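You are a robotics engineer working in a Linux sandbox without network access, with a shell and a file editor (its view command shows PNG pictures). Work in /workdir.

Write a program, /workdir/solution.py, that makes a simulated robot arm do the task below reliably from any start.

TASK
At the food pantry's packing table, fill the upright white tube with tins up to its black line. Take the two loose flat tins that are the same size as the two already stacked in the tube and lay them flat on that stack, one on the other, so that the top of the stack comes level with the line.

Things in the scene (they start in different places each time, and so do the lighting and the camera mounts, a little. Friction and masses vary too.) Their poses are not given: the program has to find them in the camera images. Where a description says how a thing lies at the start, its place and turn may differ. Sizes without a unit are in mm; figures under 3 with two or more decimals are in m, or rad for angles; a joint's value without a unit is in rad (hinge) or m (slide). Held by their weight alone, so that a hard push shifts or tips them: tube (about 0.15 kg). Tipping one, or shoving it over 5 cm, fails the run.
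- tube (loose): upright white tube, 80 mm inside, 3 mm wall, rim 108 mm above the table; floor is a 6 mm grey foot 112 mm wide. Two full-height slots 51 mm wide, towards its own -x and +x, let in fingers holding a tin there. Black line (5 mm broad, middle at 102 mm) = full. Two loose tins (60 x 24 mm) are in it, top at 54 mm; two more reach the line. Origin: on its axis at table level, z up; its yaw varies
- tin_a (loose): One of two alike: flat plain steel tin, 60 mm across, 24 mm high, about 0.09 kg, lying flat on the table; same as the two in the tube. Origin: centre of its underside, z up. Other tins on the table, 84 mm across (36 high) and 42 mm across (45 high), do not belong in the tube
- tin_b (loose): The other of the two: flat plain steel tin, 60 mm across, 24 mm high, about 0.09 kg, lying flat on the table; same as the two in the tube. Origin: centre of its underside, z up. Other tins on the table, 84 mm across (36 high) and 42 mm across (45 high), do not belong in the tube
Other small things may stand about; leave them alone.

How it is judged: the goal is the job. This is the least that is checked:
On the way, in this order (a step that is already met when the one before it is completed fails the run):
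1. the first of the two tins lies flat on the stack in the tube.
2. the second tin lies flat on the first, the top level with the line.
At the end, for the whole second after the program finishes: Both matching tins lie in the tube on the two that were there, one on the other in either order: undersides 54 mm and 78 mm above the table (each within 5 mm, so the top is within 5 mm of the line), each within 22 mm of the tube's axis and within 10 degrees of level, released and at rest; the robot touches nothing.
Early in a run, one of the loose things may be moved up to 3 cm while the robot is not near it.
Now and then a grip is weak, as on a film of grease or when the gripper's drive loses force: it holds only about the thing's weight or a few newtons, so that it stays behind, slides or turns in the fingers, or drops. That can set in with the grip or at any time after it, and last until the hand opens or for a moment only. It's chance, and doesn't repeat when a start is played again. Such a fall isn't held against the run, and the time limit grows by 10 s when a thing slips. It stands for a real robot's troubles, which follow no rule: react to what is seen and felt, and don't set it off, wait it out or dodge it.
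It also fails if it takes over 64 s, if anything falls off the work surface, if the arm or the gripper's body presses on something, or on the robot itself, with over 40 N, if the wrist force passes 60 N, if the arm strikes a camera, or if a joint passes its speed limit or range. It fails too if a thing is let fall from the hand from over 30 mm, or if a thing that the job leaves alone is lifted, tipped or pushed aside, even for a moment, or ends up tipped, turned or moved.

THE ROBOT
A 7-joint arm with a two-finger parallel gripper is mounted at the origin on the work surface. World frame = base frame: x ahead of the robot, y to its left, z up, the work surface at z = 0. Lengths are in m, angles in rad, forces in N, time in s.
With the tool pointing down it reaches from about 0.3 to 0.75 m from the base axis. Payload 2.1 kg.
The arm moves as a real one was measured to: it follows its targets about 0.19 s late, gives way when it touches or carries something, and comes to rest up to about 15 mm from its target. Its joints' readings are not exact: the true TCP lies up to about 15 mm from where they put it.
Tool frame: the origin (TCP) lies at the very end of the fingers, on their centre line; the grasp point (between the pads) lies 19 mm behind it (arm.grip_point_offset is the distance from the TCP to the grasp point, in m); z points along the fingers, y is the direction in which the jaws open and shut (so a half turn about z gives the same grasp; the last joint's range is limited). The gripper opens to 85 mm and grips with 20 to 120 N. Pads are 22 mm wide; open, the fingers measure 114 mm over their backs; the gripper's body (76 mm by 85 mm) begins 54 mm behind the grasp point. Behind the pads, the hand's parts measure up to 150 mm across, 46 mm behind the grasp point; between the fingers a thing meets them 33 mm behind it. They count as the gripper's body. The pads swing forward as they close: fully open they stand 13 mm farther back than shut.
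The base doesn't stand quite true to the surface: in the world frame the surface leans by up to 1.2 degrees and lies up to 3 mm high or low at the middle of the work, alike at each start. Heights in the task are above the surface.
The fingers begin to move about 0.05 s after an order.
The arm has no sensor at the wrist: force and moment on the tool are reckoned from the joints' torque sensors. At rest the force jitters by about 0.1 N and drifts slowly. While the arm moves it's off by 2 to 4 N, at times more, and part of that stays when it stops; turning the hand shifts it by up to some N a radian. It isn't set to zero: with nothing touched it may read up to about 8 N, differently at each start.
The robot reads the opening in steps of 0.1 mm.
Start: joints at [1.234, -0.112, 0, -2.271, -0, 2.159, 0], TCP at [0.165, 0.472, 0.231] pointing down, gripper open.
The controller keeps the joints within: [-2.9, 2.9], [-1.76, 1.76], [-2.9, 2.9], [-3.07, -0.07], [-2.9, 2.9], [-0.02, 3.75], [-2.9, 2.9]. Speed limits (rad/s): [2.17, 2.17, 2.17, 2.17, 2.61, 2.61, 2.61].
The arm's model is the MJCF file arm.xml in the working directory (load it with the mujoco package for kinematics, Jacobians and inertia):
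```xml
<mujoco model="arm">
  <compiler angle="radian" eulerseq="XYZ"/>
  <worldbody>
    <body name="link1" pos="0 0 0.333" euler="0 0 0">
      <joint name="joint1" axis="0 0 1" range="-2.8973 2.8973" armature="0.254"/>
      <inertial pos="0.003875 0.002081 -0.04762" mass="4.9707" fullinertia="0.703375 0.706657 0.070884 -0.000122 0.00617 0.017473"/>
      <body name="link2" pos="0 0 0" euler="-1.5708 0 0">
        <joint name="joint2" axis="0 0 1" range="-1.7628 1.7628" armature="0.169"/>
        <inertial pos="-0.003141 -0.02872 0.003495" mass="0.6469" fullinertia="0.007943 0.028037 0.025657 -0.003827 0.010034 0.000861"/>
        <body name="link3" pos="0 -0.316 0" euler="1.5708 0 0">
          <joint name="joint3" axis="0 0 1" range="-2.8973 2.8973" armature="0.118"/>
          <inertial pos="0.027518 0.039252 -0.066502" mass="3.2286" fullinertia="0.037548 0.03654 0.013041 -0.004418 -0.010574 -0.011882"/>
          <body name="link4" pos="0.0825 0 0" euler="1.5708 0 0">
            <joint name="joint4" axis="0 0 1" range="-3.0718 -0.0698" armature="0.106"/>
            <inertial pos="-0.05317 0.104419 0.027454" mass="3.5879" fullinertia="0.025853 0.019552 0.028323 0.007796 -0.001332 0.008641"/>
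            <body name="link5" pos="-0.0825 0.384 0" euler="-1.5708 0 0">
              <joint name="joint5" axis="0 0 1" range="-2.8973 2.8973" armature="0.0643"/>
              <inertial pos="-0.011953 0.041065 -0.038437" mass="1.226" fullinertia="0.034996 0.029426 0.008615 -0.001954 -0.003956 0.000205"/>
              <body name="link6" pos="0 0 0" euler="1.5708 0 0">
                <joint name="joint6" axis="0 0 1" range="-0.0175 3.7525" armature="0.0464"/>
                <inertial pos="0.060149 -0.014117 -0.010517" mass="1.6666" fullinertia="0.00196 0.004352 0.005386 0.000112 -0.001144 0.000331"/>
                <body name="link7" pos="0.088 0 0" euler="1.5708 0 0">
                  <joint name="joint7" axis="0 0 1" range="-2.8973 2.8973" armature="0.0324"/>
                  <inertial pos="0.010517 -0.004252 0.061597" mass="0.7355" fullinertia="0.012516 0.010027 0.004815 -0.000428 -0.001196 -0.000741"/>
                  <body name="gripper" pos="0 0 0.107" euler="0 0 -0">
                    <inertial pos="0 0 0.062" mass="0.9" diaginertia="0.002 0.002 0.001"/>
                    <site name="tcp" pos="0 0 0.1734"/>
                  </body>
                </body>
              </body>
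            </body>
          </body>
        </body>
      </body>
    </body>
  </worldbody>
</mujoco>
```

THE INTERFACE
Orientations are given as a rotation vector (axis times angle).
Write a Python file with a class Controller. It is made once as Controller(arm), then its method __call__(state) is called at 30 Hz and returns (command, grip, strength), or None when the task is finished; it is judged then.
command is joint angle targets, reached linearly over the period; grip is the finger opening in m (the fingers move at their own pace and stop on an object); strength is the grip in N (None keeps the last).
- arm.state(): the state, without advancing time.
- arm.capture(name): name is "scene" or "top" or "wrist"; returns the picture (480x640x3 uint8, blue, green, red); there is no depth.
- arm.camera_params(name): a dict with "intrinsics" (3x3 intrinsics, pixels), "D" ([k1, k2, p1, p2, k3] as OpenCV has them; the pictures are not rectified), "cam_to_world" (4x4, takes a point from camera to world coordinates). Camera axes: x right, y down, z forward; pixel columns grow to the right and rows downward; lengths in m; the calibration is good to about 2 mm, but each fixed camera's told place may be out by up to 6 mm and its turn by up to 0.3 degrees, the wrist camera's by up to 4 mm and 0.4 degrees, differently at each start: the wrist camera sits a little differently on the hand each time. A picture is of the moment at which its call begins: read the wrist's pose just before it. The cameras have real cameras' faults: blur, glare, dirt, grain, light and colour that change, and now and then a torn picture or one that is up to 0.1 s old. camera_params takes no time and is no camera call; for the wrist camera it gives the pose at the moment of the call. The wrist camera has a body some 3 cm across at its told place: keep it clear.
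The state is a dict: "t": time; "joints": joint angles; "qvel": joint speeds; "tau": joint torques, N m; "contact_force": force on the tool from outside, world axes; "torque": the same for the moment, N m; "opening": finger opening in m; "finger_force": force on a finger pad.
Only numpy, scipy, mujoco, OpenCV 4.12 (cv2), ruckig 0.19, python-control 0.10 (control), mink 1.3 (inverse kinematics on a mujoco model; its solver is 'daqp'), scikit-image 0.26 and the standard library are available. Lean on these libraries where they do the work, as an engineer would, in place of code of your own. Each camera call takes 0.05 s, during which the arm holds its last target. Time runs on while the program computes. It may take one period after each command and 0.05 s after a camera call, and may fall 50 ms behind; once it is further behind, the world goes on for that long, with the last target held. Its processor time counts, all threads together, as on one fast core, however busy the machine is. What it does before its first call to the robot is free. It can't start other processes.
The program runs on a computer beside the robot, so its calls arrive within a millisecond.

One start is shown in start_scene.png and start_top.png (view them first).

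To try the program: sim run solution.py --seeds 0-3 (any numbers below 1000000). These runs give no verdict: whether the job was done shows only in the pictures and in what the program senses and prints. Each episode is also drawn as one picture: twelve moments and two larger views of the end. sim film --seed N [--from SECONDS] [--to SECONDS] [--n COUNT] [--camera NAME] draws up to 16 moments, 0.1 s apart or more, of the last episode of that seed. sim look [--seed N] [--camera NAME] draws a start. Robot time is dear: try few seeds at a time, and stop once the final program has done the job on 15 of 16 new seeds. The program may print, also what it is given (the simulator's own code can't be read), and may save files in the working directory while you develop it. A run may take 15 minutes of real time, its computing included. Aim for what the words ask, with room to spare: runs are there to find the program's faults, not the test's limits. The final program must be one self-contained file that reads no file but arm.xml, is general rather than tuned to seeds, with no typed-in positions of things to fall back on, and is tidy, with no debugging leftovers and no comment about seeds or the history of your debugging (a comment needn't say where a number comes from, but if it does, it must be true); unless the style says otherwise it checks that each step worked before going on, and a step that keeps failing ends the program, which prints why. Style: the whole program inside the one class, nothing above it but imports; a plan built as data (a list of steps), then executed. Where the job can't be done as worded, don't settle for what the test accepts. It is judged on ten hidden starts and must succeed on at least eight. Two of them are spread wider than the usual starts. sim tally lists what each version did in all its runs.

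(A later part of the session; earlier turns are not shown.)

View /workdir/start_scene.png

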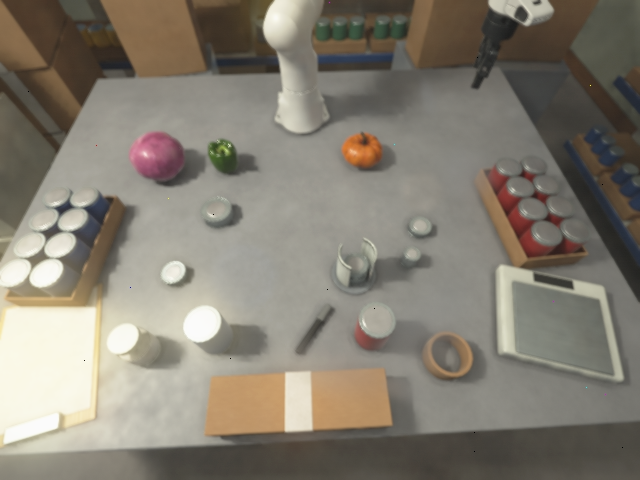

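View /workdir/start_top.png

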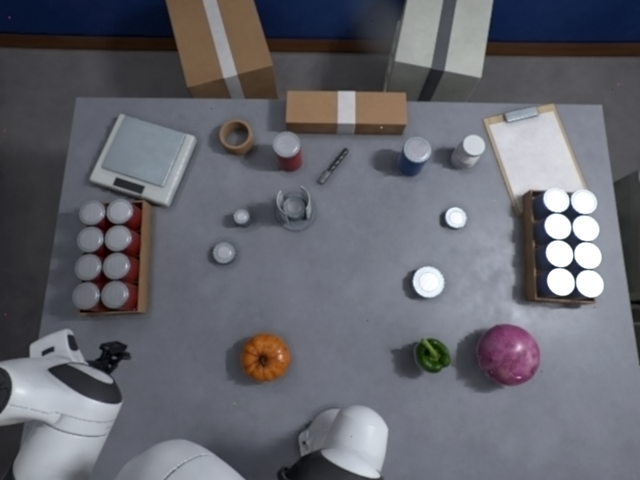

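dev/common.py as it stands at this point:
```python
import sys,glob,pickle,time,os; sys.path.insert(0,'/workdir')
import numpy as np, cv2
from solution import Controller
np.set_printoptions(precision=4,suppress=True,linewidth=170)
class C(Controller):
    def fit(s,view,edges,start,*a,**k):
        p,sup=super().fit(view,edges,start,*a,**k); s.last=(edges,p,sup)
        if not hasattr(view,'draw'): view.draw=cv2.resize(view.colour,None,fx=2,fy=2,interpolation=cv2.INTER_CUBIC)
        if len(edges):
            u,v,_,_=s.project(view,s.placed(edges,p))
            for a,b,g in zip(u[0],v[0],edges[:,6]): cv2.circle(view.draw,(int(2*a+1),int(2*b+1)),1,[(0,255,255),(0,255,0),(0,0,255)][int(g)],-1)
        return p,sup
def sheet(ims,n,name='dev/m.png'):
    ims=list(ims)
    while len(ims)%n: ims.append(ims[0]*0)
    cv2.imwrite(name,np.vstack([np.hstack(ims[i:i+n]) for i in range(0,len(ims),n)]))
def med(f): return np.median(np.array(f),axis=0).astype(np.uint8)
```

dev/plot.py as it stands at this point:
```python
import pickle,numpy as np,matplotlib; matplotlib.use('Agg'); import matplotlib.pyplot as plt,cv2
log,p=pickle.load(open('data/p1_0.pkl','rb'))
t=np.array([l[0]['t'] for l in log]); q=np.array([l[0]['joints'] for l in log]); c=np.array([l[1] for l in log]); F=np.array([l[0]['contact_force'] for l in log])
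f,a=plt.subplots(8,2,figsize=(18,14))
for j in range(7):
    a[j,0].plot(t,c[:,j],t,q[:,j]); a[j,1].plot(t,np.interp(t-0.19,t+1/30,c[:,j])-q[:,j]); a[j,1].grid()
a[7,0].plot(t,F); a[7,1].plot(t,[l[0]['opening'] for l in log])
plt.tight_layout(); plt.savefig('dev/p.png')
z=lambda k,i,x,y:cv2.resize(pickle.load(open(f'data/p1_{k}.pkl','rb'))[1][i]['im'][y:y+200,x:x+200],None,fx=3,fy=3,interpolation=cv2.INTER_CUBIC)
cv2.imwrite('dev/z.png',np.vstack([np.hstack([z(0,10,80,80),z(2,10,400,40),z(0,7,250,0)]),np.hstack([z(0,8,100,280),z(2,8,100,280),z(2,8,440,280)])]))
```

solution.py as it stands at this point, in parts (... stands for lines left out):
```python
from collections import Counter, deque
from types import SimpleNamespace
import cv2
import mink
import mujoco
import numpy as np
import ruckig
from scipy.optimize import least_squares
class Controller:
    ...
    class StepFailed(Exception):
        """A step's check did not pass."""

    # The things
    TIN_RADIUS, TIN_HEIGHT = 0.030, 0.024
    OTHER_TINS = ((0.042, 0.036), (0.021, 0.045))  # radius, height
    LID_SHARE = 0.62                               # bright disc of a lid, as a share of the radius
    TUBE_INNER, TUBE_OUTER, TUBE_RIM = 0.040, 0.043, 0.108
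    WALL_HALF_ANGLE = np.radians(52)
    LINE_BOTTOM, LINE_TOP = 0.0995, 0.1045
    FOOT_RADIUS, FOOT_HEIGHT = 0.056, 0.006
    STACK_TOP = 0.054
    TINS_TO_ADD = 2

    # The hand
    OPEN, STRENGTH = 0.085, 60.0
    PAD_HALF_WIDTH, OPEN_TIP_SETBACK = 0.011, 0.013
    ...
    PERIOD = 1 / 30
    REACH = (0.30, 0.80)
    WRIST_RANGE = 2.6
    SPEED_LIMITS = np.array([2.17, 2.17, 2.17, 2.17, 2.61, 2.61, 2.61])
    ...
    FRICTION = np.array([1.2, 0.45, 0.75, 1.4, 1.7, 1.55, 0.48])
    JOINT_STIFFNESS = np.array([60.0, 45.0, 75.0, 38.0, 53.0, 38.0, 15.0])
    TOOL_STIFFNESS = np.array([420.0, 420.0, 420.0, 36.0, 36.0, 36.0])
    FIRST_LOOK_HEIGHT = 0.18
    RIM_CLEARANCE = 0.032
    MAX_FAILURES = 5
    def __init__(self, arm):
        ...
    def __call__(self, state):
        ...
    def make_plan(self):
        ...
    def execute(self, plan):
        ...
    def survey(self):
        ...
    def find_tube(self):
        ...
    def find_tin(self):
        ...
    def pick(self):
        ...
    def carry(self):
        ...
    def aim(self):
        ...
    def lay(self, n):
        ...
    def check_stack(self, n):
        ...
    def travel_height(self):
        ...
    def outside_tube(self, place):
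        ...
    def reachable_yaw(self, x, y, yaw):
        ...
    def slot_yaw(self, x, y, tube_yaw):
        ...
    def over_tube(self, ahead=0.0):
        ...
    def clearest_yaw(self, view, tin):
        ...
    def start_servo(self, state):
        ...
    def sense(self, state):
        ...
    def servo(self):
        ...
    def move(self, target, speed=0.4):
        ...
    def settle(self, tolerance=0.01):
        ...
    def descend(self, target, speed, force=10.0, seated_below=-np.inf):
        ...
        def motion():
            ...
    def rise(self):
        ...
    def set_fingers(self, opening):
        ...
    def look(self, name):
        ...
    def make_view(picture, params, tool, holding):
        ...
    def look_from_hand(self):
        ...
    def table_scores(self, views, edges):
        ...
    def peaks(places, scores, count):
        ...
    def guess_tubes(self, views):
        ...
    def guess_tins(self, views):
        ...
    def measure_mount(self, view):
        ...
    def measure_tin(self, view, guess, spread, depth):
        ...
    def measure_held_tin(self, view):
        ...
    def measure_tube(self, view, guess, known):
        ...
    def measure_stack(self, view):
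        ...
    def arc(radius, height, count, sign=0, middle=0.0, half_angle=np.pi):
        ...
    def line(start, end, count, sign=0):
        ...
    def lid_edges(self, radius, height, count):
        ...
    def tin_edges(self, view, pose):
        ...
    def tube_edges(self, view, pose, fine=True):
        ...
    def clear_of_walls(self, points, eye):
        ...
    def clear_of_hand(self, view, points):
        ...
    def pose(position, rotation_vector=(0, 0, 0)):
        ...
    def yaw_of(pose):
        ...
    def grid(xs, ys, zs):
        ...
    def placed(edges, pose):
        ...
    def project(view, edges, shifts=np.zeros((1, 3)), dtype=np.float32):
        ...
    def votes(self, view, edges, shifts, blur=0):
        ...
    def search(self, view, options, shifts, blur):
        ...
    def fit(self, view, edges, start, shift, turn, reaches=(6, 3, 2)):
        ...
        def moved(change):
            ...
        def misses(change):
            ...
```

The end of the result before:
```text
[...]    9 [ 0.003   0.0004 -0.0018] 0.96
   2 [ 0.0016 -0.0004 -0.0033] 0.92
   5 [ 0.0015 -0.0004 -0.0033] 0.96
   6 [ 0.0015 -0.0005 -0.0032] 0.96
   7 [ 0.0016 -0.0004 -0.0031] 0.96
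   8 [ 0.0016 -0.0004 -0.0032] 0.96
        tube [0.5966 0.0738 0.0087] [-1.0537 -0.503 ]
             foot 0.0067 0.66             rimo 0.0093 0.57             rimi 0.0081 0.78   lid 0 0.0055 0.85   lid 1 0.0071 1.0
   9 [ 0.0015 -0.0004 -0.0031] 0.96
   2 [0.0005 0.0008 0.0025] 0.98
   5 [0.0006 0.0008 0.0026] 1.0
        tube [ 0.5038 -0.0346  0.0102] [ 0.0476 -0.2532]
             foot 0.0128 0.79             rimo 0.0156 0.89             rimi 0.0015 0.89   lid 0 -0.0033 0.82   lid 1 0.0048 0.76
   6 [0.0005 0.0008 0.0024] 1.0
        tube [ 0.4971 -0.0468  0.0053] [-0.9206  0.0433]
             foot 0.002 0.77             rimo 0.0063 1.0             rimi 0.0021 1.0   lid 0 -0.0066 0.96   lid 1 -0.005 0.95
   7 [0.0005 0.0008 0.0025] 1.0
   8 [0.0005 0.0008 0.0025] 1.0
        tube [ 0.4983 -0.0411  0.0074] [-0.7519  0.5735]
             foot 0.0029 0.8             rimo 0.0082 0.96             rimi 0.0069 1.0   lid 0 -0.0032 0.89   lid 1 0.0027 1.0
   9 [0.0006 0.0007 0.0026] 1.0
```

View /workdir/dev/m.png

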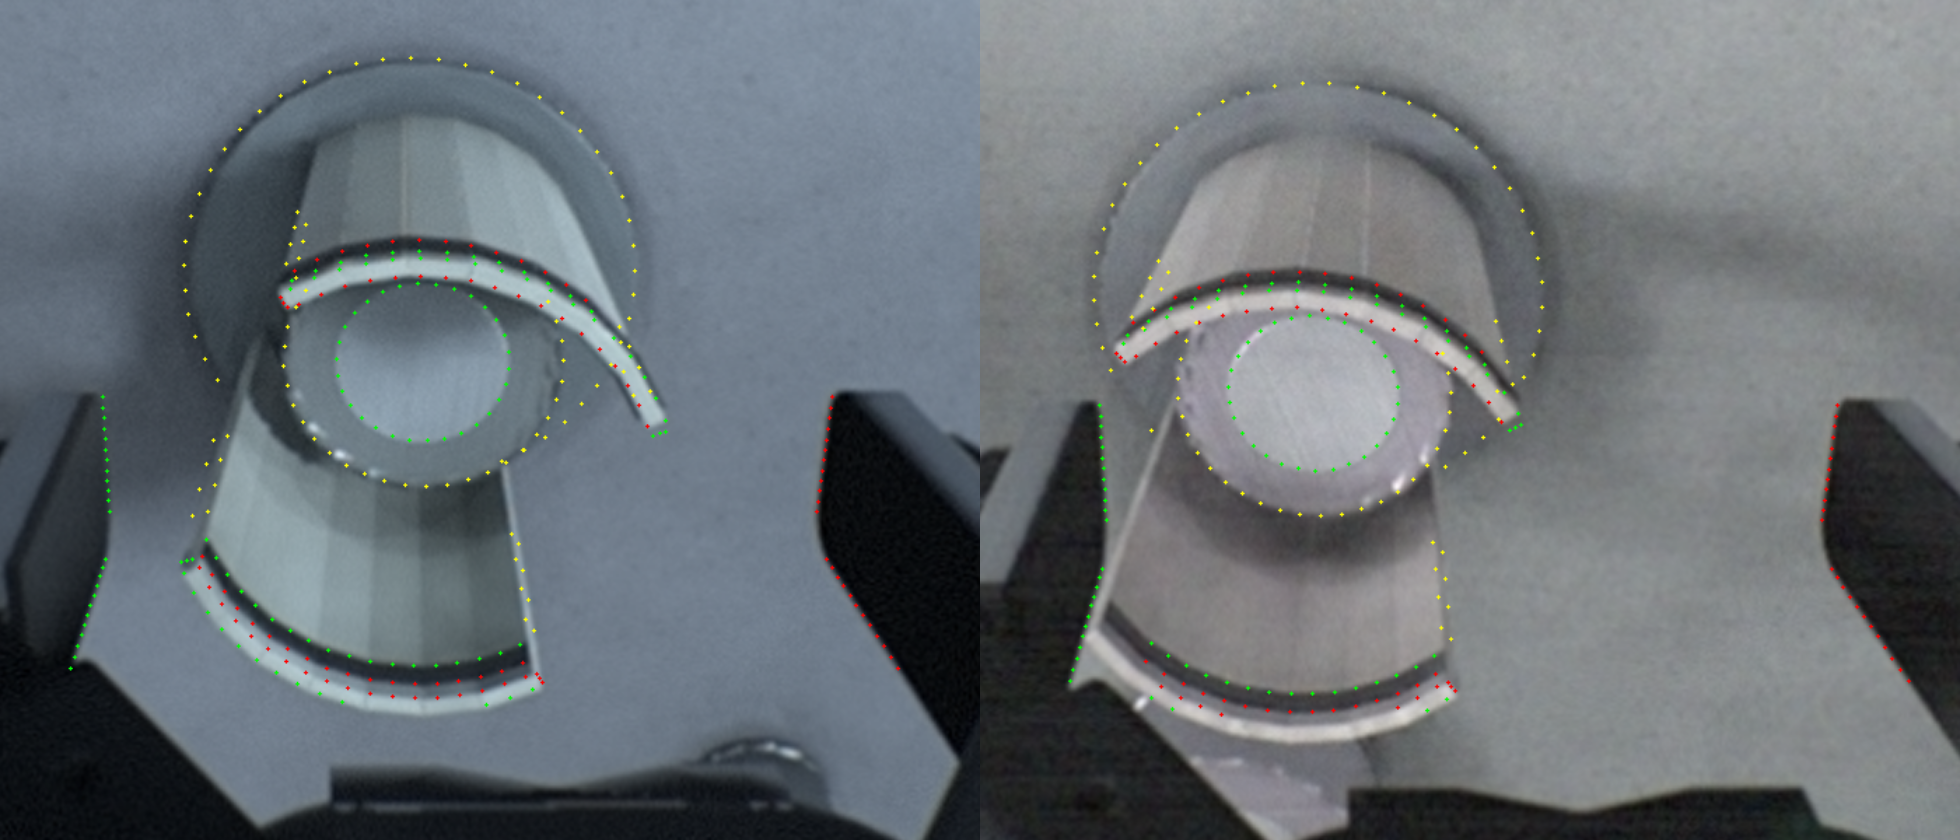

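```bash
cd /workdir; sed -i 's/WALL_HALF_ANGLE = np.radians(52)/WALL_HALF_ANGLE = np.arccos(0.051 \/ 0.080)/' solution.py
cat > dev/wrap.py <<'E'

import pickle, os, time
Base=Controller
class Controller(Base):
    def __init__(s,arm):
        s.L=[]; s.V=[]; s.M=[]; s.step=''; super().__init__(arm)
    def make_plan(s):
        def w(name,f):
            def g(*a):
                s.step=name; s.M.append('%.1f %s'%(s.state['t'],name)); yield from f(*a)
            return g
        return [(n,w(n,f),a,b) for n,f,a,b in super().make_plan()]
    def make_view(s,picture,params,tool,holding):
        v=Base.make_view(picture,params,tool,holding); v.rec=dict(t=s.state['t'],step=s.step,picture=picture,params=params,tool=tool,holding=holding,st=s.state,tube=s.tube,fits=[],goal=s.goal.copy()); s.V.append(v.rec); return v
    def fit(s,view,edges,start,*a,**k):
        p,sup=super().fit(view,edges,start,*a,**k); view.rec['camera']=view.camera.copy(); view.rec['fits'].append((edges,p,sup)); s.sup=sup; return p,sup
    def say(s,n,r): s.M.append('      %s %s sup %.2f'%(n,r,s.sup))
    def measure_tin(s,*a,**k):
        r=super().measure_tin(*a,**k); s.say('tin',None if r is None else (r*1000).round(1)); return r
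    def measure_tube(s,*a,**k):
        r=super().measure_tube(*a,**k); s.say('tube',None if r is None else np.r_[r[:3,3]*1000,np.degrees(s.yaw_of(r))].round(1)); return r
    def measure_stack(s,*a,**k):
        r=super().measure_stack(*a,**k); s.say('stack',r); return r
    def measure_held_tin(s,*a,**k):
        r=super().measure_held_tin(*a,**k); s.say('held',{k:round(float(v),4) for k,v in vars(r).items()}); return r
    def set_fingers(s,o):
        if o!=s.grip: s.M.append('      fingers %.3f at %s err %s t %.1f'%(o,(s.tool[:3,3]*1000).round(1),((s.tool[:3,3]-s.goal[:3])*1000).round(1),s.state['t']))
        yield from super().set_fingers(o)
    def __call__(s,st):
        r=super().__call__(st)
        s.L.append(dict(st=st,goal=s.goal.copy(),tool=s.tool,cmd=None if r is None else r[0],step=s.step,holding=s.holding))
        if r is None or (st['t']>62 and not hasattr(s,'saved')):
            s.saved=1; n='runs/r%03d.pkl'%len(os.listdir('runs')); pickle.dump((s.L,s.V,s.M),open(n,'wb')); print(n)
        return r
E
cat > dev/go.sh <<'E'
#!/bin/bash
cd /workdir; mkdir -p runs; cat solution.py dev/wrap.py > dev/logged.py; sim run dev/logged.py --seeds $1
E
cat > dev/show.py <<'E'
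from common import *
import matplotlib; matplotlib.use('Agg'); import matplotlib.pyplot as plt
L,V,M=pickle.load(open('runs/r%03d.pkl'%int(sys.argv[1]),'rb')); print('\n'.join(M)); ims=[]
for r in V:
    w=Controller.make_view(r['picture'],r['params'],r['tool'],r['holding']); w.camera=r.get('camera',w.camera); im=w.colour
    for e,p,s in r['fits']:
        if len(e)==48 and abs(e[0,2]+.013)<1e-3 or not len(e): continue
        u,v,_,_=Controller.project(w,Controller.placed(e,p))
        for a,b,g in zip(u[0],v[0],e[:,6]): cv2.circle(im,(int(a+.5),int(b+.5)),1,[(0,255,255),(0,255,0),(0,0,255)][int(g)],-1)
    cv2.putText(im,'%.1f %s'%(r['t'],r['step']),(5,25),0,.8,(0,255,255),2); ims.append(cv2.resize(im,(512,384),interpolation=cv2.INTER_AREA))
sheet(ims,4)
t=np.array([l['st']['t'] for l in L]); g=np.array([l['goal'] for l in L]); p=np.array([l['tool'][:3,3] for l in L])
f,a=plt.subplots(4,1,figsize=(18,11),sharex=True)
a[0].plot(t,g[:,2],t,p[:,2]); a[1].plot(t,(p-g[np.maximum(np.arange(len(t))-7,0),:3])*1000); a[1].set_ylim(-12,12); a[2].plot(t,[l['st']['contact_force'] for l in L]); a[3].plot(t,[(l['st']['opening']*1000,l['st']['finger_force']) for l in L])
for x in a: x.grid()
plt.tight_layout(); plt.savefig('dev/p.png')
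E
chmod +x dev/go.sh; dev/go.sh 3; python dev/show.py 0
```

View /workdir/dev/m.png

View /workdir/dev/p.png

```text
seed 3: ran (51.09 s, 0.74 s of it while the program computed)
  peaks (forces smoothed over 0.04 s; joint_speed as a share of its limit): {'wrist_N': 32.68, 'joint_speed': 0.78}
  printed:
    22.0 s: 'find tin 2' failed: no matching tin near (0.79, 0.02)
    29.9 s: 'pick tin 2' failed: touched something on the way down
    30.1 s: 'find tin 2' failed: no matching tin near (0.46, 0.24)
    49.6 s: the tube is filled to the line.
    runs/r000.pkl
seed 3 drawn, picture: /workdir/pics/film_19_3.png
1 run
0.0 survey
0.3 find tube
      tube [486.7 -14.9   7.7   6.6] sup 0.82
2.8 find tin 1
      tin [ 528.9 -174.2   -7.2] sup 0.88
4.6 pick tin 1
      tin [ 532.  -173.2   -1. ] sup 0.89
      fingers 0.000 at [ 533.5 -174.4   -0.6] err [ 1.5 -1.2  0.4] t 9.2
10.8 carry tin 1
12.2 aim tin 1
      tube [485.3 -14.6   5.4   7.7] sup 0.79
      held {'offset': -0.0021, 'drop': -0.0013} sup 0.96
14.3 lay tin 1
      fingers 0.085 at [486.8 -12.5  57.8] err [1.8 0.  5.7] t 17.0
18.4 check stack 1
      tube [486.4 -14.4   7.1   6.4] sup 0.82
      stack 0.06689833281169481 sup 0.84
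19.2 find tin 2
      tin None sup 0.45
22.0 find tin 2
      tin [468.9 227.  -12.8] sup 0.51
24.9 pick tin 2
      tin [460.6 236.7 -16.1] sup 0.55
29.9 find tin 2
      tin None sup 0.42
30.1 find tin 2
      tin [ 544.  -277.    -4.3] sup 0.93
34.7 pick tin 2
      tin [ 541.7 -274.4   -2.1] sup 0.85
      fingers 0.000 at [ 544.2 -275.2   -3.9] err [ 2.5 -0.8 -1.7] t 40.0
41.7 carry tin 2
43.4 aim tin 2
      tube [485.4 -14.7   6.7   7.3] sup 0.80
      held {'offset': -0.0016, 'drop': -0.0012} sup 0.98
45.2 lay tin 2
      fingers 0.085 at [486.6 -13.1  81.9] err [1.3 0.1 4.4] t 47.5
48.7 check stack 2
      tube [486.4 -14.7   7.5   6.5] sup 0.77
      stack 0.09355682799227347 sup 0.90
```

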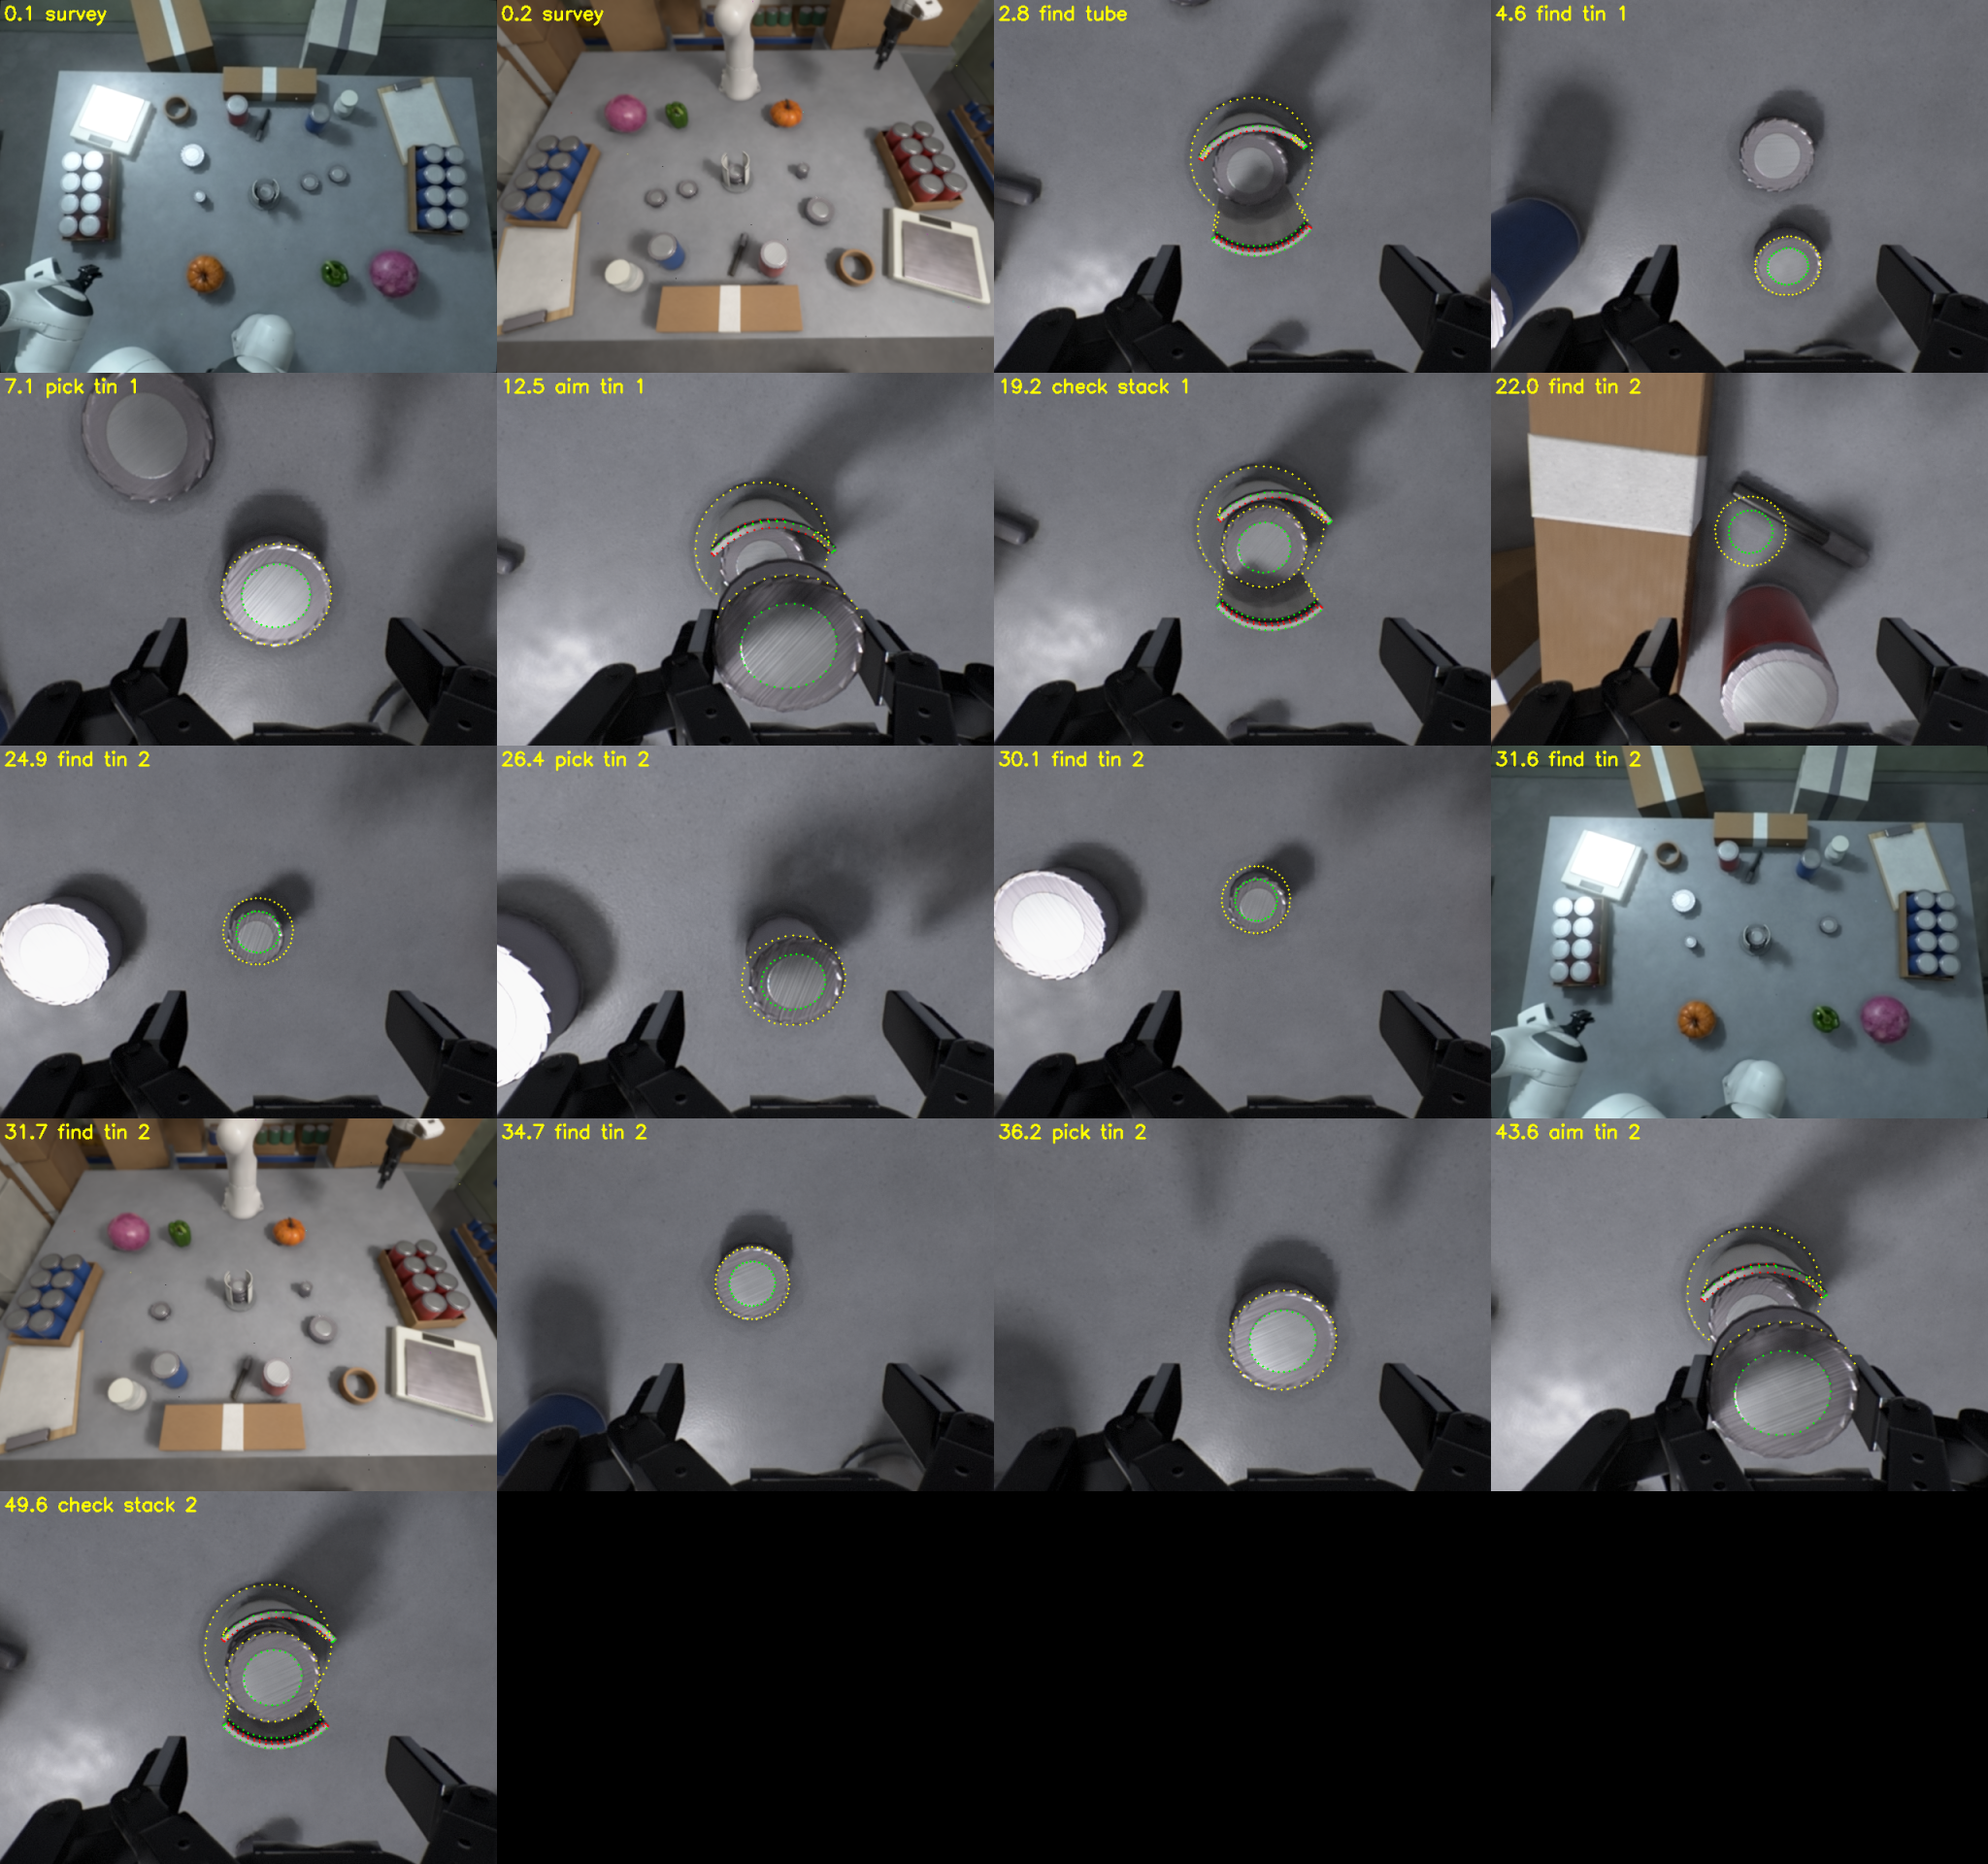

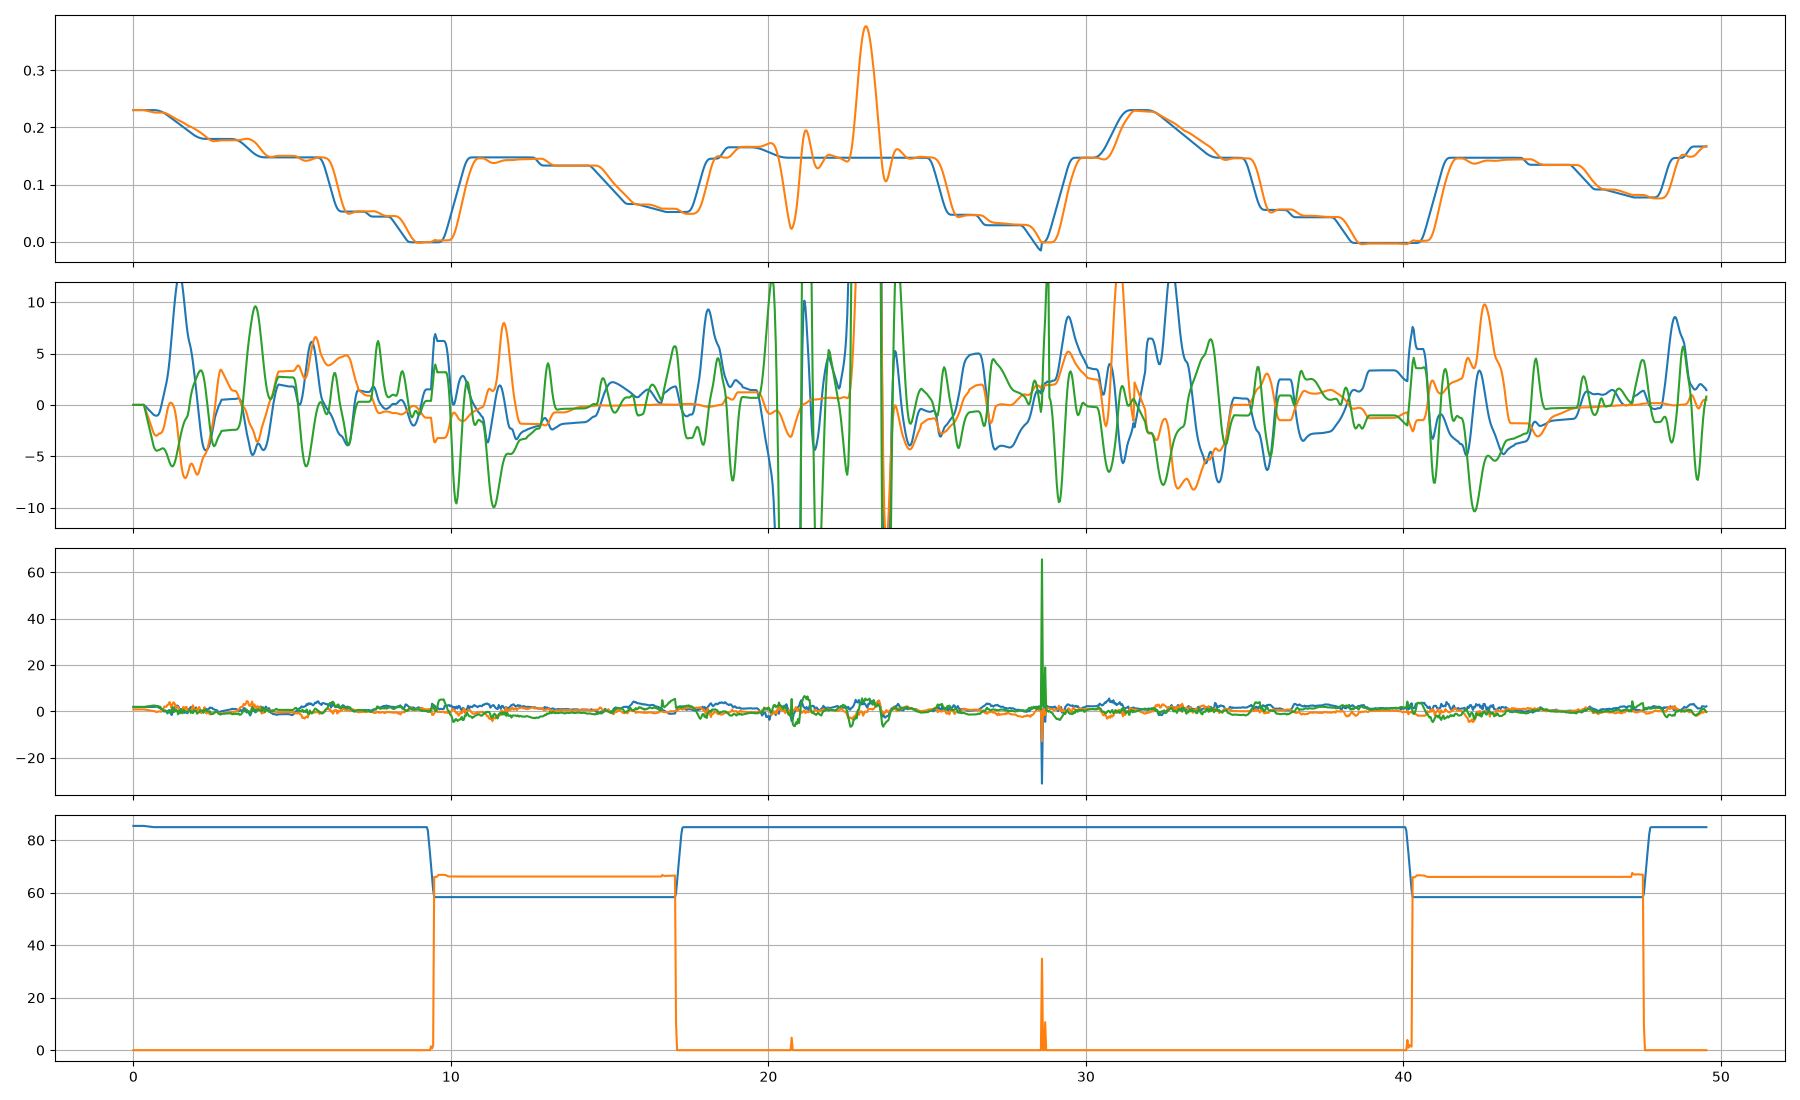

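```bash
cd /workdir; cat > dev/t4.py <<'E'
from common import *
import matplotlib; matplotlib.use('Agg'); import matplotlib.pyplot as plt
c=C(None); f,a=plt.subplots(2,1,figsize=(16,10))
def prof(w,P,z,lab):
    cam=w.camera[:3,3]; top=P; top=cam+(top-cam)*(z-cam[2])/(top[2]-cam[2]); R=np.arange(.014,.034,.0001); o=[];o2=[]
    for r in R:
        u,v,nu,nv=c.project(w,c.placed(c.arc(r,0,120),c.pose(top))); g=cv2.remap(w.gradient,u,v,cv2.INTER_CUBIC); x=g[...,0]*nu+g[...,1]*nv; o.append(np.median(x)); o2.append(np.median(np.abs(x)))
    a[0].plot(R*1000,o,label=lab); a[1].plot(R*1000,o2)
L,V,M=pickle.load(open('runs/r000.pkl','rb'))
for i,z in [(4,.0086+.024),(3,.0086+.024),(6,.0065+.078),(16,.0065+.102),(14,.0065+.024),(13,.0065+.024),(5,None),(15,None)]:
    r=V[i]; w=c.make_view(r['picture'],r['params'],r['tool'],r['holding']); w.camera=r['camera']; e,p,s=r['fits'][-1]
    top=(p@[0,0,e[0,2],1])[:3]; prof(w,top,z or r['tool'][2,3]+.024+.0056,str(i))
for k in (0,3):
    log,p=pickle.load(open(f'data/p1_{k}.pkl','rb')); c.start_servo(p[8]['st']); c.sense(p[8]['st']); w=c.make_view(p[8]['im'],p[8]['par'],c.tool,False); w.camera[:3,3]+=c.tool[:3,:3]@c.measure_mount(w)
    c.tube=c.measure_tube(w,c.pose([.51,-.03,0]),False); c.measure_stack(w); prof(w,c.last[1][:3,3],c.tube[2,3]-.001+.054,'p%d'%k)
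a[0].legend(); a[0].grid(); a[1].grid(); a[0].set_xticks(range(14,35)); a[1].set_xticks(range(14,35)); plt.tight_layout(); plt.savefig('dev/p.png')
E
python dev/t4.py
```

View /workdir/dev/p.png

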